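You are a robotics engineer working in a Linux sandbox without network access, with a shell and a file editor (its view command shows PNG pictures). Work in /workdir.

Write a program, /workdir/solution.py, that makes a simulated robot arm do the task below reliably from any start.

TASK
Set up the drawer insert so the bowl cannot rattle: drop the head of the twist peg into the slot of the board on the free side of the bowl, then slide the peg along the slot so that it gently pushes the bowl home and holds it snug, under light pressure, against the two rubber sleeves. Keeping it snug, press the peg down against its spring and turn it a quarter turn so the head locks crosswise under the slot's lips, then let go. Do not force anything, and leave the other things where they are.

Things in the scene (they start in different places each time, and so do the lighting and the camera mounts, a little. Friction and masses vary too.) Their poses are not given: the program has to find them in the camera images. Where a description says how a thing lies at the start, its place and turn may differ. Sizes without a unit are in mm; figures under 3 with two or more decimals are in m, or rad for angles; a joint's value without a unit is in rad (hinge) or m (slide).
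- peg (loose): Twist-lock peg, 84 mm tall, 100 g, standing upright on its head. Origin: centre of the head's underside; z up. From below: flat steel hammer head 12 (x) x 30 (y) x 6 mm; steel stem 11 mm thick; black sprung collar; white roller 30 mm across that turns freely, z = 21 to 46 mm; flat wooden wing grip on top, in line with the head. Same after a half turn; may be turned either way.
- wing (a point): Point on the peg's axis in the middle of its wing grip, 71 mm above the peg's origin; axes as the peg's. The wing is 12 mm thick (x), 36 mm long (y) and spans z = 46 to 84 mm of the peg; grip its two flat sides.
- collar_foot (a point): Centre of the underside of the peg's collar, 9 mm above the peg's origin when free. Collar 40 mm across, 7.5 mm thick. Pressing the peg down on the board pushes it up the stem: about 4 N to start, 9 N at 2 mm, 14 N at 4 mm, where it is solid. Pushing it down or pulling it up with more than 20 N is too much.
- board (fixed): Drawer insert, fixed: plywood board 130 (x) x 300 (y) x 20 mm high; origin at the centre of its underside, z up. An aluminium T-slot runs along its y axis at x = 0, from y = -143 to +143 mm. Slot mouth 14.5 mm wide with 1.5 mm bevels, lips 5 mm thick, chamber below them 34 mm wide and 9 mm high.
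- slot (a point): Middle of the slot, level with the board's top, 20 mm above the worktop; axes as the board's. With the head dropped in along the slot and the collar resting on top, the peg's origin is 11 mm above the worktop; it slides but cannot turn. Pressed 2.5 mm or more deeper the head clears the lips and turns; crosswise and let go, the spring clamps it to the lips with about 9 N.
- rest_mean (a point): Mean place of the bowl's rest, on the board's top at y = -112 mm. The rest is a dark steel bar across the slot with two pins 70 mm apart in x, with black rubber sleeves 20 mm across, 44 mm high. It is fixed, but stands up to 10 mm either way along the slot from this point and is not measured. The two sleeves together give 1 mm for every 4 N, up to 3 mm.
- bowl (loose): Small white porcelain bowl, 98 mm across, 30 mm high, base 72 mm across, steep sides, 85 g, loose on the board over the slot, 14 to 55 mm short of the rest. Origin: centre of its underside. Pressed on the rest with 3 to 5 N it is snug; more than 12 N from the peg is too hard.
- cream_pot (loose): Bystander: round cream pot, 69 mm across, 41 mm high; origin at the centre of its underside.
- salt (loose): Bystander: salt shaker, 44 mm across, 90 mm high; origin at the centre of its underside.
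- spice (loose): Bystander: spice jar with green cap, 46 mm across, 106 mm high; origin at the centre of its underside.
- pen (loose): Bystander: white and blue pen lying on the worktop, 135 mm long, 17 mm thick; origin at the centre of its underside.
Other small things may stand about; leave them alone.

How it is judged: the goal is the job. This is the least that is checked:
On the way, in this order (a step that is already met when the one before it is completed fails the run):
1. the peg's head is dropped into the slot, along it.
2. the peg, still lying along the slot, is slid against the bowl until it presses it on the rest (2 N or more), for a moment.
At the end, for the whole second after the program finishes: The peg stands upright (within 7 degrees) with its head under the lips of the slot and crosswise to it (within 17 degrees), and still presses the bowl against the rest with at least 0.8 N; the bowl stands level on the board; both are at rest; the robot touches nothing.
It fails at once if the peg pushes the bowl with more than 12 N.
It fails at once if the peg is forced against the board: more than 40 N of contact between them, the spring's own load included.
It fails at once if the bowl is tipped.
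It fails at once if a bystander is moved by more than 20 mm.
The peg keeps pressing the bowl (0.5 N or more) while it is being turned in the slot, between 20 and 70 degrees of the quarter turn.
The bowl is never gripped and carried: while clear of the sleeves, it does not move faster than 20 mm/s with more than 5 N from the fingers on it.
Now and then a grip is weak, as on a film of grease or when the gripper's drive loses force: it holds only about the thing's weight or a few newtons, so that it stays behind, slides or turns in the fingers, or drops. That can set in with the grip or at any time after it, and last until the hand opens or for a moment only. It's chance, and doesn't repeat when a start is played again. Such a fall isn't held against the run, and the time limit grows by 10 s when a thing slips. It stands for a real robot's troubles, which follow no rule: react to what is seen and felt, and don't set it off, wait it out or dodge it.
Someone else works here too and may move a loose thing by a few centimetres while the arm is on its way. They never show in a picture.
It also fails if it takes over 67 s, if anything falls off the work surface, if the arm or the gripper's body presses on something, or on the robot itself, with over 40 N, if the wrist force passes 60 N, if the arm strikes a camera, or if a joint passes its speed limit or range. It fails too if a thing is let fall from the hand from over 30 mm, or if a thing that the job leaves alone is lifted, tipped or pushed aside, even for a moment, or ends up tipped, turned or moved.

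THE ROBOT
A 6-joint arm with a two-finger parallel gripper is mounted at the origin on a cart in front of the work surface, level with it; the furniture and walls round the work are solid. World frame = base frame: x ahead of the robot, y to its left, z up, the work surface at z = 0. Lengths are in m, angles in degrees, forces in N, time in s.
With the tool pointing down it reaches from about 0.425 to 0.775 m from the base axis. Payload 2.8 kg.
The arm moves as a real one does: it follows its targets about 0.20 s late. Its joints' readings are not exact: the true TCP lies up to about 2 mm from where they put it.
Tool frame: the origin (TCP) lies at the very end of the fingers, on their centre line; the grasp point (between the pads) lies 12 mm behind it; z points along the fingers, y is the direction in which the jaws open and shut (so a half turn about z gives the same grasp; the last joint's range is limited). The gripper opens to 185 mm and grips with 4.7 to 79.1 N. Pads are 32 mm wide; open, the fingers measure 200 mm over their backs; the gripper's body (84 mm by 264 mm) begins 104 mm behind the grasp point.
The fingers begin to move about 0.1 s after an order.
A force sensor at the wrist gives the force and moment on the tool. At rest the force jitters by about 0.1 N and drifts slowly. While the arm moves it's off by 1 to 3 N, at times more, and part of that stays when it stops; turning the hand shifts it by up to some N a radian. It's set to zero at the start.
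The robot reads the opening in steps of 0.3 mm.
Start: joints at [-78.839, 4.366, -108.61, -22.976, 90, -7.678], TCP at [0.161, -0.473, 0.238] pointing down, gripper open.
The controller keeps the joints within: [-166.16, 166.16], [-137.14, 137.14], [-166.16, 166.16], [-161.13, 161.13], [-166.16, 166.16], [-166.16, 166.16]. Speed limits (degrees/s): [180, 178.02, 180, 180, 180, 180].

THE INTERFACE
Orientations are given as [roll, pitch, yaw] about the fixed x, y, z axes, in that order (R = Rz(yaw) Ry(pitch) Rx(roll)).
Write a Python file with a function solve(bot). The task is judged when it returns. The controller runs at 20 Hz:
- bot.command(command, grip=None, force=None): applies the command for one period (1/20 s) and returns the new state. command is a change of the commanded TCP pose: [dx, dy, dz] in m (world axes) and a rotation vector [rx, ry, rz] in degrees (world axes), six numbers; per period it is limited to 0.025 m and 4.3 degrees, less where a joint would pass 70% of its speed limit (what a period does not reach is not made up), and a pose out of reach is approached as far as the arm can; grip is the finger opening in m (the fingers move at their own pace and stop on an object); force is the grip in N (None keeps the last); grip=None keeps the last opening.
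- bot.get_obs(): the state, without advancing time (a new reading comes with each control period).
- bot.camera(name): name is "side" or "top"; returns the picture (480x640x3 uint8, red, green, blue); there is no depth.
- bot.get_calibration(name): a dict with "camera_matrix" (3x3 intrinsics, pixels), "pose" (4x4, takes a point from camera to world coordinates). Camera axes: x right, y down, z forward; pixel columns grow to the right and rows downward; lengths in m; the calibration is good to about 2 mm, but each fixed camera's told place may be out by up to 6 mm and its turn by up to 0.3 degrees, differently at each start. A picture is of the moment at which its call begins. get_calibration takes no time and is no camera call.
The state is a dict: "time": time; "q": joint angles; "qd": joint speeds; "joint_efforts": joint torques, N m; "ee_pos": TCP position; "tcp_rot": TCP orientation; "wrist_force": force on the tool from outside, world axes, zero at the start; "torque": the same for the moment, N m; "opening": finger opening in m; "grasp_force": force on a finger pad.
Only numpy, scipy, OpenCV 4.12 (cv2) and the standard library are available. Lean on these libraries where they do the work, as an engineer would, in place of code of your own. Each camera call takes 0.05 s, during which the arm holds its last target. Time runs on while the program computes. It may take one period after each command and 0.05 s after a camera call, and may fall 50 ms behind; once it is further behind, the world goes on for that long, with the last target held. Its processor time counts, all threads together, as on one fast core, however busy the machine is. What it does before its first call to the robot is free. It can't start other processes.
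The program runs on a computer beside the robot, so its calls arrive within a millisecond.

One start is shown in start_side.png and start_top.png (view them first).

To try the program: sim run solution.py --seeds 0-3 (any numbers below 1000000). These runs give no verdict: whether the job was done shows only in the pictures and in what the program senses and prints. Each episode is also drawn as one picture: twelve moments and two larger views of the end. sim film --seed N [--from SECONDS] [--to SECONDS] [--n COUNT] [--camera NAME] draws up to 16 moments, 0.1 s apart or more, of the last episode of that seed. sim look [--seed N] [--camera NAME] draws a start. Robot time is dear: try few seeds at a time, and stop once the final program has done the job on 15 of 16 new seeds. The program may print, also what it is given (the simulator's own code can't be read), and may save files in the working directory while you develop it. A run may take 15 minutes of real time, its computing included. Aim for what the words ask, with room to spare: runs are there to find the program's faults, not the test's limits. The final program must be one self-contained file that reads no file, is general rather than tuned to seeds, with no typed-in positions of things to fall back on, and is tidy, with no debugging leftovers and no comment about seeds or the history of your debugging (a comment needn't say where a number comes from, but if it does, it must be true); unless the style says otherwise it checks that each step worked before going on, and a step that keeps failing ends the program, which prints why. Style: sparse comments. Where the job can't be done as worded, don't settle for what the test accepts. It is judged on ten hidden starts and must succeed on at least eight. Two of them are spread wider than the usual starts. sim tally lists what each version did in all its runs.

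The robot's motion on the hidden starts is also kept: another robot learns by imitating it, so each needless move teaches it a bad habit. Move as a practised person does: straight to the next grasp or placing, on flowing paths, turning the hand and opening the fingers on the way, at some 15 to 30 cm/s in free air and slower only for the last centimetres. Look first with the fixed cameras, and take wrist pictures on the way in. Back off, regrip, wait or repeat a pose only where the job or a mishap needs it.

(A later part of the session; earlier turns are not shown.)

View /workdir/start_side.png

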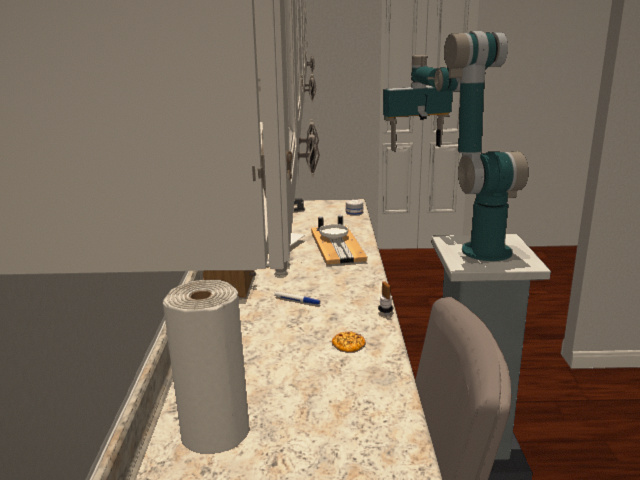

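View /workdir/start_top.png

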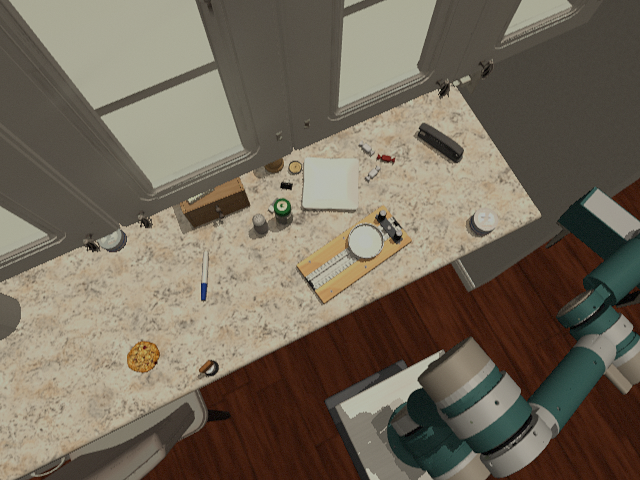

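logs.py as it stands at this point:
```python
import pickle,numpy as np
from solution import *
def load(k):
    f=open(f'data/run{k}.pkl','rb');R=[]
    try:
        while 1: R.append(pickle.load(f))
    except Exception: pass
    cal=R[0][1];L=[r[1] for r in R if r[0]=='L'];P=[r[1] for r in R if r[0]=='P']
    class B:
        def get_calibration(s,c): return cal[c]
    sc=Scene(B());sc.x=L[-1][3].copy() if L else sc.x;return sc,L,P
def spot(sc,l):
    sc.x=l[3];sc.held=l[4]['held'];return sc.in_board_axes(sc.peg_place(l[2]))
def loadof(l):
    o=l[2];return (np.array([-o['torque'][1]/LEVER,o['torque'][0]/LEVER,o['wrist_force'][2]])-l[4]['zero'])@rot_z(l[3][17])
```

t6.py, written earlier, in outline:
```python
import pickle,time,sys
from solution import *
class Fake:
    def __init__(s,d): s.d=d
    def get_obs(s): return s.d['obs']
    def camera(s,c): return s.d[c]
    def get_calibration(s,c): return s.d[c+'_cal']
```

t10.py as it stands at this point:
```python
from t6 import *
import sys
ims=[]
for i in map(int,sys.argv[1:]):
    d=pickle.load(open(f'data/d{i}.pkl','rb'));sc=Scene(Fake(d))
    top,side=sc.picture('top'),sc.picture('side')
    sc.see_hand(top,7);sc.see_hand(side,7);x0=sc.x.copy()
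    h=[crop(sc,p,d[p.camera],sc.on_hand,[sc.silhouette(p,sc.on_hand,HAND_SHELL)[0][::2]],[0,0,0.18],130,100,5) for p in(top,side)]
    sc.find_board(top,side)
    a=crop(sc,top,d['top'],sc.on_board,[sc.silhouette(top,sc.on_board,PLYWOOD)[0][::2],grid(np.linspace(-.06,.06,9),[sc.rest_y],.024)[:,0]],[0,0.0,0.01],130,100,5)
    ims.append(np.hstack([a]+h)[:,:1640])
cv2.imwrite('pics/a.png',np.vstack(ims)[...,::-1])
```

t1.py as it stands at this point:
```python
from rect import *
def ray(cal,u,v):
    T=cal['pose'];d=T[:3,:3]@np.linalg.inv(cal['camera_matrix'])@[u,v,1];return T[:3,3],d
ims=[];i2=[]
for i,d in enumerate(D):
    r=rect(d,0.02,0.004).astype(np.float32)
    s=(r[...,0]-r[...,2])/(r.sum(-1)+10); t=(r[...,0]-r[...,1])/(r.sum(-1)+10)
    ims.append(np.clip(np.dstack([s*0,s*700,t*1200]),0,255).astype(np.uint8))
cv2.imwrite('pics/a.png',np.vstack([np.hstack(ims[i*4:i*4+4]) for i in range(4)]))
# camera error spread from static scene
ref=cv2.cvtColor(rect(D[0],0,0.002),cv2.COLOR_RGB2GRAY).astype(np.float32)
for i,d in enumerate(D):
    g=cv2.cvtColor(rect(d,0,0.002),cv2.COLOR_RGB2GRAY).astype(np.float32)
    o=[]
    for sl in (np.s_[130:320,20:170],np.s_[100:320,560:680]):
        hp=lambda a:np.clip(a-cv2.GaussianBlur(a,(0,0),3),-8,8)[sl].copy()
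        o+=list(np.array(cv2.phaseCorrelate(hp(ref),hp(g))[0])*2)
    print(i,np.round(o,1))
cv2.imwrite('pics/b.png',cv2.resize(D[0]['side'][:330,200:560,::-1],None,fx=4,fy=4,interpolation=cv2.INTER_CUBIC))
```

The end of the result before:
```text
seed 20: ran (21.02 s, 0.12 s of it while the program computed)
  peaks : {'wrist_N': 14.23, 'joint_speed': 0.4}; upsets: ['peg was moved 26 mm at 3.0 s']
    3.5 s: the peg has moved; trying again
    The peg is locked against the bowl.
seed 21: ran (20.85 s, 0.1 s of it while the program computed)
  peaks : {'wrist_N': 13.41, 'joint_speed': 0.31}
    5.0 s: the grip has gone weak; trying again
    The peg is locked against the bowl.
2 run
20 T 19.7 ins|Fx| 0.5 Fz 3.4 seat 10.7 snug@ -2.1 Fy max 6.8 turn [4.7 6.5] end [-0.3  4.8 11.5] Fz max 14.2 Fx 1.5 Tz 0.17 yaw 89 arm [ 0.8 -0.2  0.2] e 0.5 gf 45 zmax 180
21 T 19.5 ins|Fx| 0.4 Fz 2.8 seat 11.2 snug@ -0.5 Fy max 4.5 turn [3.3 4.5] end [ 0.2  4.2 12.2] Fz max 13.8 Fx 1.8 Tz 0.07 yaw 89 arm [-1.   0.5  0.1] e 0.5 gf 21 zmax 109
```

```bash
cd /workdir && cat last.txt | grep -i pict; python3 - <<'E'
from logs import *
sc,L,P=load(21)
for l in L:
    o=l[2]
    if 3.9<o['time']<8: print(l[0],'%.2f'%o['time'],(o['ee_pos']*1e3).round(1),'%.1f %.1f'%(o['opening']*1e3,o['grasp_force']),np.round(o['wrist_force'],1))
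E
```

```text
seed 20 drawn, picture: /workdir/pics/film_139_20.png
seed 21 drawn, picture: /workdir/pics/film_139_21.png
reach 3.95 [471.7 200.1  85.4] 45.9 0.0 [-1.5  0.8  0.6]
reach 4.00 [471.9 200.2  81.8] 45.9 0.0 [-0.7  0.6  1. ]
reach 4.05 [471.7 200.2  77.8] 45.9 0.0 [-1.5  0.3  0.3]
reach 4.10 [471.3 200.   73.8] 45.9 0.0 [-0.9 -0.2  0.1]
reach 4.15 [470.7 199.9  70. ] 45.9 0.0 [-0.5  0.2 -0.4]
reach 4.20 [470.2 199.7  66.8] 45.9 0.0 [-0.7  0.2 -0.4]
reach 4.30 [470.  199.1  62.7] 45.9 0.0 [-0.8  0.2 -0.2]
reach 4.35 [470.1 198.8  61.6] 45.9 0.0 [-0.9  0.6  0.1]
reach 4.40 [470.4 198.4  61.1] 45.9 0.0 [-0.9  0.5 -0. ]
reach 4.45 [470.6 198.2  60.9] 45.9 0.0 [-0.7  0.4  0.3]
close 4.50 [470.8 197.9  60.8] 45.9 0.0 [-0.6  0.3  0.2]
close 4.55 [470.9 197.8  60.7] 45.9 0.0 [-0.8  0.4  0.2]
close 4.60 [471.  197.6  60.6] 41.8 0.0 [-0.9  0.7  0.1]
close 4.65 [471.  197.5  60.5] 34.3 0.0 [-1.   0.6  0.1]
close 4.70 [471.  197.4  60.4] 25.6 0.0 [-0.9  0.7  0. ]
close 4.75 [471.  197.3  60.3] 16.5 0.0 [-0.8  0.6  0.1]
close 4.80 [471.  197.3  60.3] 11.9 45.0 [-1.4  0.5  1.5]
carry 4.85 [471.  197.3  60.3] 11.9 45.0 [-1.4  0.6  1.5]
carry 4.90 [471.  197.3  60.3] 11.9 45.0 [-1.5  0.8  1.6]
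carry 4.95 [471.  197.3  60.3] 11.9 45.0 [-1.4  0.7  1.7]
carry 5.00 [471.  197.3  60.3] 11.9 21.0 [-0.7  0.9  0.4]
find_again 5.05 [470.9 197.3  60.3] 11.9 18.3 [-0.1  1.   0.7]
find_again 5.10 [470.5 197.1  60.3] 11.9 18.0 [-0.5  0.8  0.4]
find_again 5.15 [470.3 197.1  60.3] 11.9 18.0 [-0.4  0.9  1.1]
find_again 5.20 [470.4 197.1  60.3] 11.9 18.0 [-0.4  0.7  1.3]
find_again 5.25 [470.3 197.1  60.3] 11.9 18.0 [-0.5  1.   1.3]
find_again 5.30 [470.4 197.   60.3] 11.9 18.0 [-0.8  1.1  1.2]
find_again 5.35 [470.4 196.9  60.3] 11.9 18.0 [-0.8  0.9  1.2]
find_again 5.40 [470.4 196.9  60.3] 11.9 18.0 [-1.1  1.2  1.2]
find_again 5.45 [470.3 196.8  60.2] 15.9 0.0 [-0.8  0.7  0.3]
find_again 5.50 [470.3 196.8  60.1] 23.4 0.0 [-0.9  0.6 -0.1]
find_again 5.55 [470.2 196.7  60.1] 32.4 0.0 [-0.8  0.6  0. ]
find_again 5.60 [470.2 196.7  60.1] 40.6 0.0 [-0.7  0.6 -0. ]
find_again 5.65 [470.2 196.7  60.1] 44.0 0.0 [-0.8  0.7  0.1]
close 5.75 [470.2 196.7  60.1] 45.9 0.0 [-0.7  0.7 -0. ]
close 5.80 [470.3 196.7  60.3] 45.9 0.0 [-0.7  0.5  0. ]
close 5.85 [470.3 196.8  60.4] 41.8 0.0 [-0.6  0.4  0. ]
close 5.90 [470.4 196.8  60.5] 34.3 0.0 [-1.   0.3 -0.3]
close 5.95 [470.6 196.8  60.6] 25.6 0.0 [-0.9  0.5  0.2]
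close 6.00 [470.9 196.9  60.9] 16.5 0.0 [-0.9  0.5  0.1]
close 6.05 [471.  196.9  60.9] 11.9 45.0 [-1.3  0.8 -1.3]
carry 6.10 [471.  196.9  60.9] 11.9 45.0 [-0.8  0.5 -1. ]
carry 6.15 [471.  196.9  60.9] 11.9 45.0 [-0.8  0.5 -0.7]
carry 6.20 [470.9 196.9  60.9] 11.9 45.0 [-1.1  0.6 -1. ]
carry 6.25 [470.8 196.9  61.1] 11.9 45.0 [-1.1  0.4 -1.4]
carry 6.30 [470.7 196.8  61.7] 11.9 45.0 [-1.2  0.6 -1.6]
carry 6.35 [470.6 196.8  63. ] 11.9 45.0 [-0.9  0.5 -1.7]
carry 6.40 [470.6 196.8  64.9] 11.9 45.0 [-1.3  0.8 -1.9]
carry 6.45 [470.6 196.8  67.9] 11.9 45.0 [-1.   0.5 -1.7]
carry 6.50 [470.7 196.8  71.7] 11.9 45.0 [-0.8  0.5 -1.3]
carry 6.55 [470.9 196.9  76.4] 11.9 45.0 [-0.1  0.2 -1.5]
carry 6.60 [471.1 196.9  81.6] 11.9 45.0 [-0.3  1.2 -0.9]
carry 6.65 [471.4 196.7  87.1] 11.9 45.0 [-0.9  0.9 -1.4]
carry 6.70 [472.  195.8  92.5] 11.9 45.0 [-0.9  0.6 -0.5]
carry 6.75 [472.8 193.9  97.4] 11.9 45.0 [-1.4  1.2 -0.6]
carry 6.80 [473.8 190.8 101.6] 11.9 45.0 [-1.   1.2 -0.3]
carry 6.85 [475.2 186.4 104.9] 11.9 45.0 [-1.   1.9 -0.1]
carry 6.90 [476.8 180.7 107.2] 11.9 45.0 [-0.6  2.  -1.2]
carry 6.95 [478.6 174.1 108.6] 11.9 45.0 [-1.1  1.8 -1.5]
carry 7.00 [480.8 166.7 109.7] 11.9 45.0 [-0.7  1.6 -1.6]
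carry 7.05 [483.3 158.8 110.4] 11.9 45.0 [ 0.2  0.8 -1.9]
carry 7.10 [485.8 150.7 110.9] 11.9 45.0 [-1.   0.7 -2.3]
carry 7.15 [488.2 142.4 111.3] 11.9 45.0 [ 0.3  0.9 -1.8]
carry 7.20 [490.5 134.  111.4] 11.9 45.0 [-0.1  1.4 -1.1]
carry 7.30 [494.5 117.6 111.3] 11.9 45.0 [ 1.3 -0.7 -2.2]
carry 7.35 [495.9 110.7 111.1] 11.9 45.0 [ 0.  -0.3 -1.1]
carry 7.40 [497.2 103.7 111. ] 11.9 45.0 [ 0.2  0.3 -0.9]
carry 7.45 [499.1  96.  111.2] 11.9 45.0 [-0.2  0.4 -1.7]
carry 7.50 [501.5  87.5 111.9] 11.9 45.0 [-0.1  0.5 -1.7]
carry 7.55 [504.4  78.4 112.8] 11.9 45.0 [ 0.5  0.7 -0.6]
carry 7.60 [507.1  69.  113.3] 11.9 45.0 [-0.3 -0.2 -0.5]
carry 7.65 [509.7  59.7 113.4] 11.9 45.0 [ 0.5  0.2 -0.3]
carry 7.70 [512.1  50.6 113.5] 11.9 45.0 [ 0.5 -0.  -1. ]
carry 7.75 [514.4  41.8 113.4] 11.9 45.0 [ 0.2 -0.5 -0.3]
carry 7.85 [518.6  25.8 113.4] 11.9 45.0 [ 0.7 -0.9  0. ]
carry 7.90 [520.3  19.5 113.3] 11.9 45.0 [ 0.6  0.2 -0.3]
carry 7.95 [521.8  13.6 112.6] 11.9 45.0 [ 0.4 -0.4 -0.7]
```

```bash
cd /workdir && cat extra.py fin.py
```

View /workdir/pics/film_139_20.png

```text

def _extra(job):
    """Development only: unlock, back off, and photograph the bowl before and after; probe the slot's walls."""
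    arm,scene=job.arm,job.scene
    if abs(job.turned)<1.5: return
    top=arm.sent.copy();away=top[:3]+(-0.03,0.22,0.01)
    def photo():
        arm.travel(lambda:[top[:3],away],top[3]);arm.wait(lambda:False,.5);scene.picture('top');scene.picture('top');scene.picture('side')
    photo()
    low=top[:3]-0.07*UP
    low=scene.tcp_for(scene.on_board(job.goal+(0,0,.0013)),top[3])
    arm.travel(lambda:[top[:3],low],top[3],last=(.03,.05));arm.wait(lambda:False,.5)
    arm.grip=0;arm.wait(lambda:False,.6)
    t=job.turned
    for i in range(10): job.step()
    for i in range(1,21): job.goal[1]+=.0005;job.step()
    for i in range(1,31): job.turned=t*(1-i/30);job.step()
    job.goal[2]=job.seat+.001
    for i in range(30): job.goal[1]+=.0003;job.step()
    for i in range(10): job.step()
    arm.tare();w=[]
    for s in (1,-1):
        while job.load(1)[0]*s>-1.5 and abs(job.goal[0])<.006: job.goal[0]+=s*.00008;job.step()
        w.append(job.peg_spot()[0]*1e3)
    print('walls %.2f %.2f centre %.2f'%(*w,np.mean(w)))
    job.goal[0]=np.mean(w)/1e3
    for i in range(10): job.step()
    arm.open(.036);top[:2]=arm.sent[:2];top[3]=arm.sent[3];photo()
import sys
from logs import *
np.set_printoptions(precision=2,suppress=True)
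def plan(sc,im,z,xs,ys): return sample(im.astype(np.float32),sc.project('top',sc.on_board(grid(xs,ys,z))))
rows=[]
for k in sys.argv[1:]:
    sc,L,P=load(k);T=[p[3].astype(np.float32) for p in P if p[1]=='top' and p[0]=='extra']
    if len(T)<4: continue
    ry=L[-1][4]['rest'];cy=ry+0.046
    xs,ys=np.arange(-.07,.07,.0005),np.arange(-.07,.11,.0005)+cy
    a,b=plan(sc,(T[0]+T[1])/2,.05,xs,ys),plan(sc,(T[2]+T[3])/2,.05,xs,ys)
    G=grid(xs,ys);dx,dy=G[...,0],G[...,1]-cy;r=np.hypot(dx,dy);ang=np.degrees(np.arctan2(abs(dx),-dy))
    m=(r>.040)&(r<.054)&((ang<22)|((ang>55)&(ang<150)))
    A,B=[cv2.GaussianBlur(i,(0,0),3) for i in (a,b)]
    f=lambda s:(cv2.warpAffine(B,np.float32([[1,0,0],[0,1,0]]),B.shape[1::-1])[m] if 0 else np.stack([__import__('scipy.ndimage').ndimage.shift(B[...,c],(-s[0],-s[1],),order=1) for c in range(3)],-1)[m]-A[m]).ravel()
    s=least_squares(f,[0.1,1.1],loss='cauchy',f_scale=6,diff_step=1e-2).x*.5
    print(k,'bowl sprang back (x,y) mm',s,'-> %.1f N'%(s[1]*4))
    rows.append(np.hstack([a,b,128+(b-a)*2]))
cv2.imwrite('pics/c.png',np.clip(np.vstack(rows),0,255).astype(np.uint8)[...,::-1])
```

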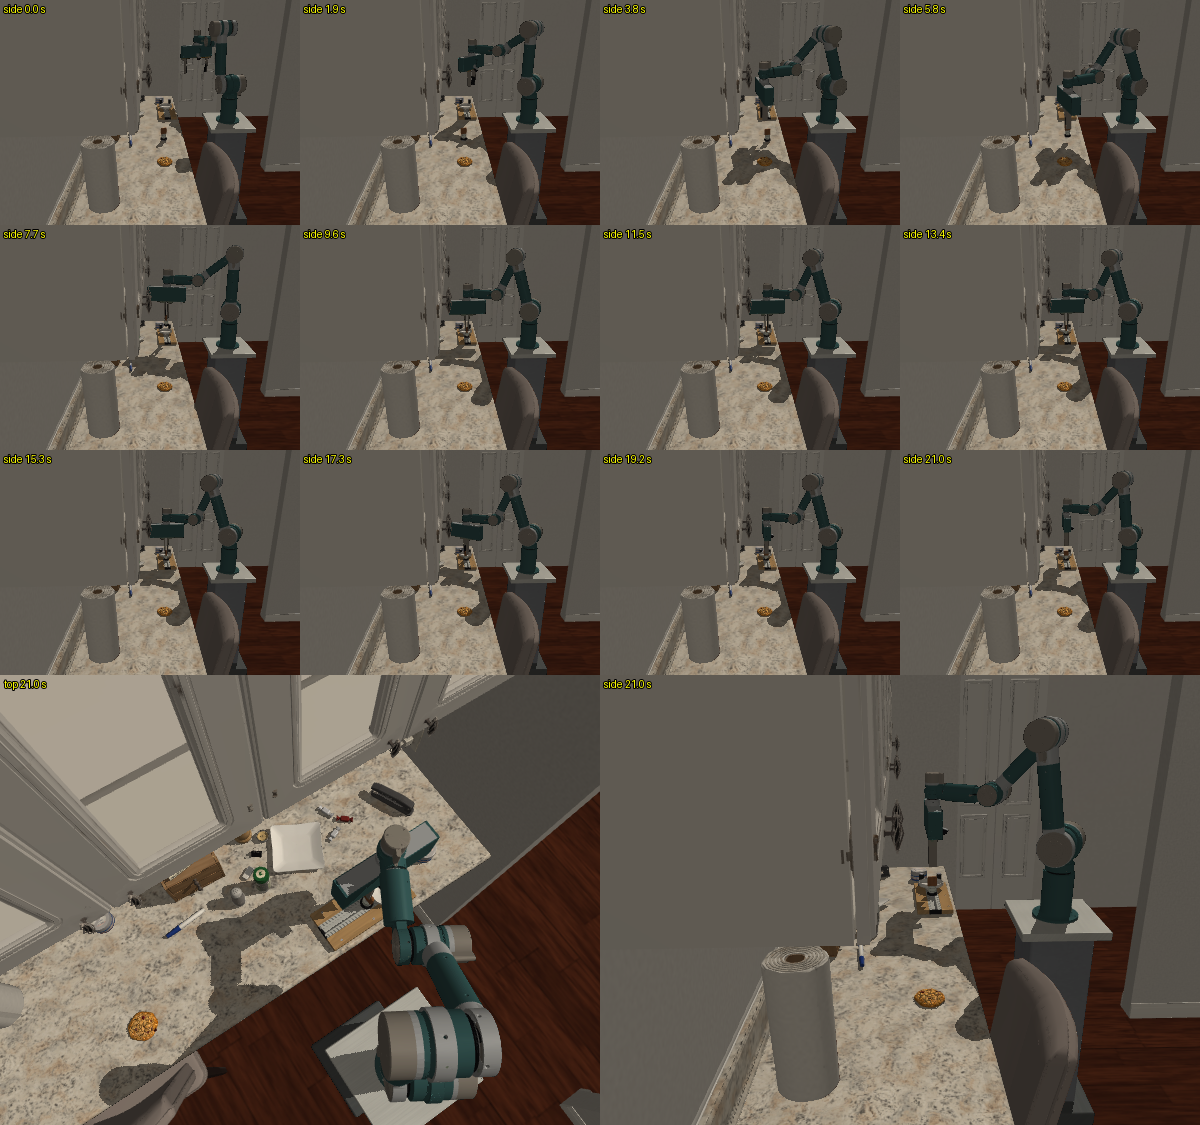

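```bash
cd /workdir && cat > t14.py <<'E'
from t6 import *
d=pickle.load(open('data/d84.pkl','rb'));sc=Scene(Fake(d))
print(d['top_cal']['pose'][:3,3]*1e3,d['side_cal']['pose'][:3,3]*1e3)
out=[]
for c in('top','side'):
    im=cv2.resize(d[c],None,fx=1.5,fy=1.5,interpolation=cv2.INTER_CUBIC)
    for x,z,col in((.60,.40,(255,0,0)),(.65,.40,(0,255,0)),(.65,.3,(0,255,255)),(.70,.3,(255,255,0)),(.7,.4,(255,0,255)),(.9,0,(0,0,255))):
        q=sc.project(c,grid([x],np.linspace(-.6,.9,16),z)[0])*1.5
        cv2.polylines(im,[q.astype(np.int32)],False,col)
        for p in q: cv2.circle(im,tuple(p.astype(int)),2,col,-1)
    out.append(im)
cv2.imwrite('pics/a.png',np.hstack(out)[...,::-1])
E
python3 t14.py; python3 - <<'E'
import re,numpy as np
T=open('/workdir/tv.txt').read()
b=np.array([x.split() for x in re.findall(r' b \[(.*?)\]',T)],float);p=np.array([x.split() for x in re.findall(r'peg \[(.*?)\]',T)],float);print(b.min(0),b.max(0),p.min(0),p.max(0))
E
```

View /workdir/pics/a.png

```text
[ 198.6  197.8 1344.9] [ 554.1 1772.5  751.9]
[ 426.6 -219.6] [521.2 117.4] [360.6 167.1] [542.2 421.8]
```

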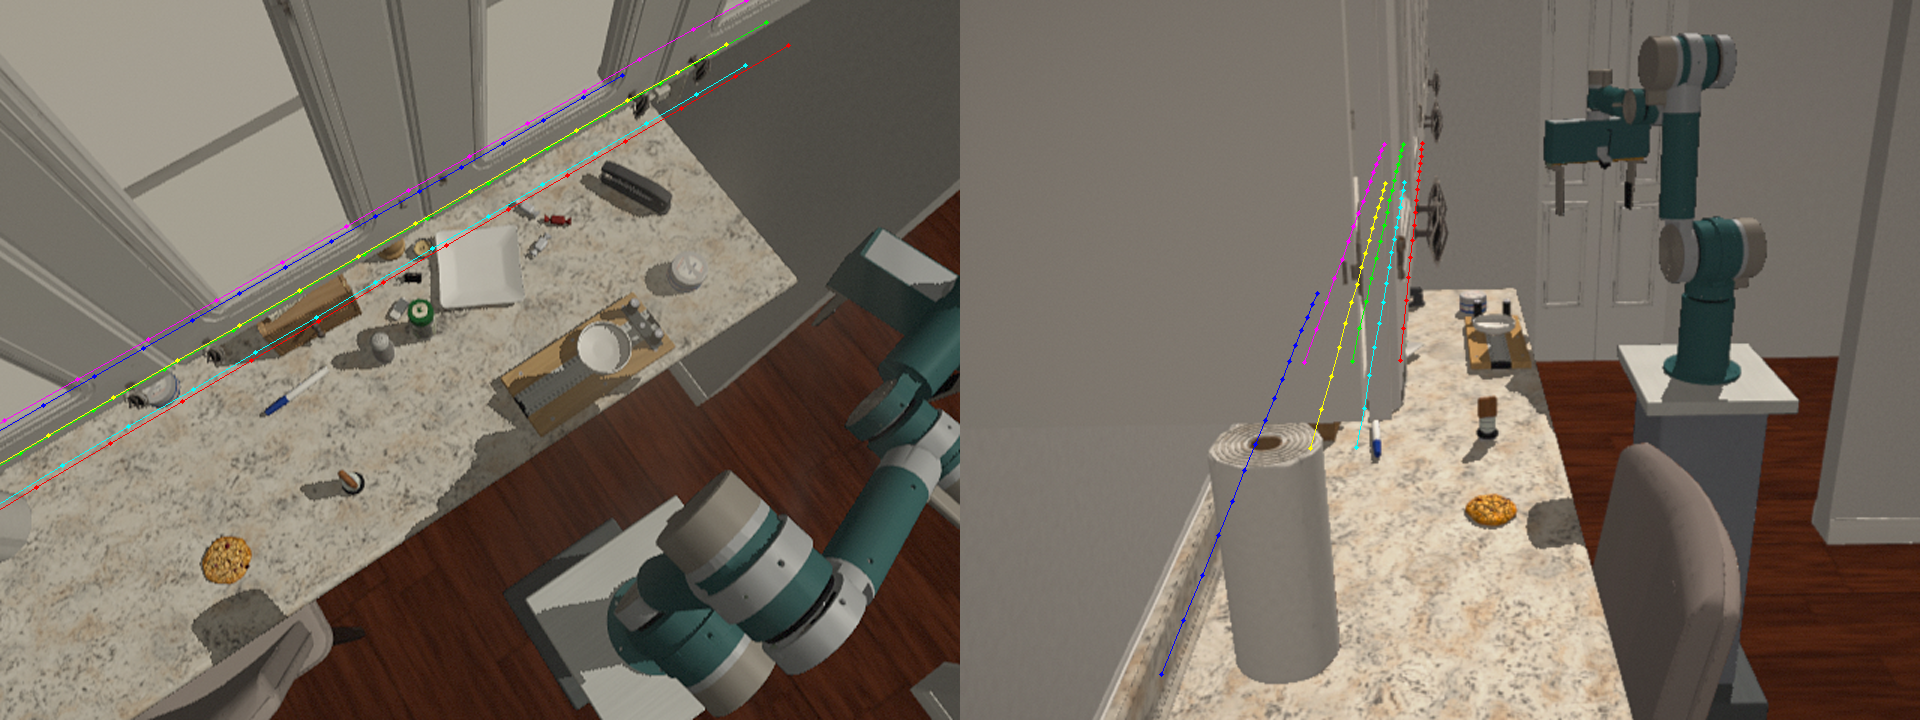

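```bash
cd /workdir && cat > t15.py <<'E'
from logs import *
np.set_printoptions(precision=3,suppress=True)
sc,L,P=load(21);t,n,o,im,x,held=P[-1];sc.x=x;print(o['ee_pos'],o['q'])
Z=4;x0,y0=240,20
a=cv2.resize(im[y0:y0+270,x0:x0+220],None,fx=Z,fy=Z,interpolation=cv2.INTER_CUBIC)
def px(p): return ((sc.project('side',np.array([p],float))[0]+.5-(x0,y0))*Z).astype(int)
for h in np.arange(0,.5,.05):
    p=np.array(o['ee_pos'])+h*UP
    cv2.line(a,px(p-(.05,0,0)),px(p+(.05,0,0)),(255,0,0));cv2.putText(a,'%.2f'%h,px(p-(.055,0,0)),0,.4,(255,255,0))
b=cv2.resize(P[0][3][0:270,:440],None,fx=Z,fy=Z,interpolation=cv2.INTER_CUBIC)[:,:1000]
cv2.imwrite('pics/a.png',a[...,::-1]);cv2.imwrite('pics/b.png',cv2.resize(P[0][3],None,fx=2,fy=2,interpolation=cv2.INTER_CUBIC)[...,::-1])
E
python3 t15.py
```

View /workdir/pics/a.png

View /workdir/pics/b.png

```text
[ 0.512 -0.054  0.136] [ -13.497   16.449 -118.9    -45.401   89.975    0.641]
```

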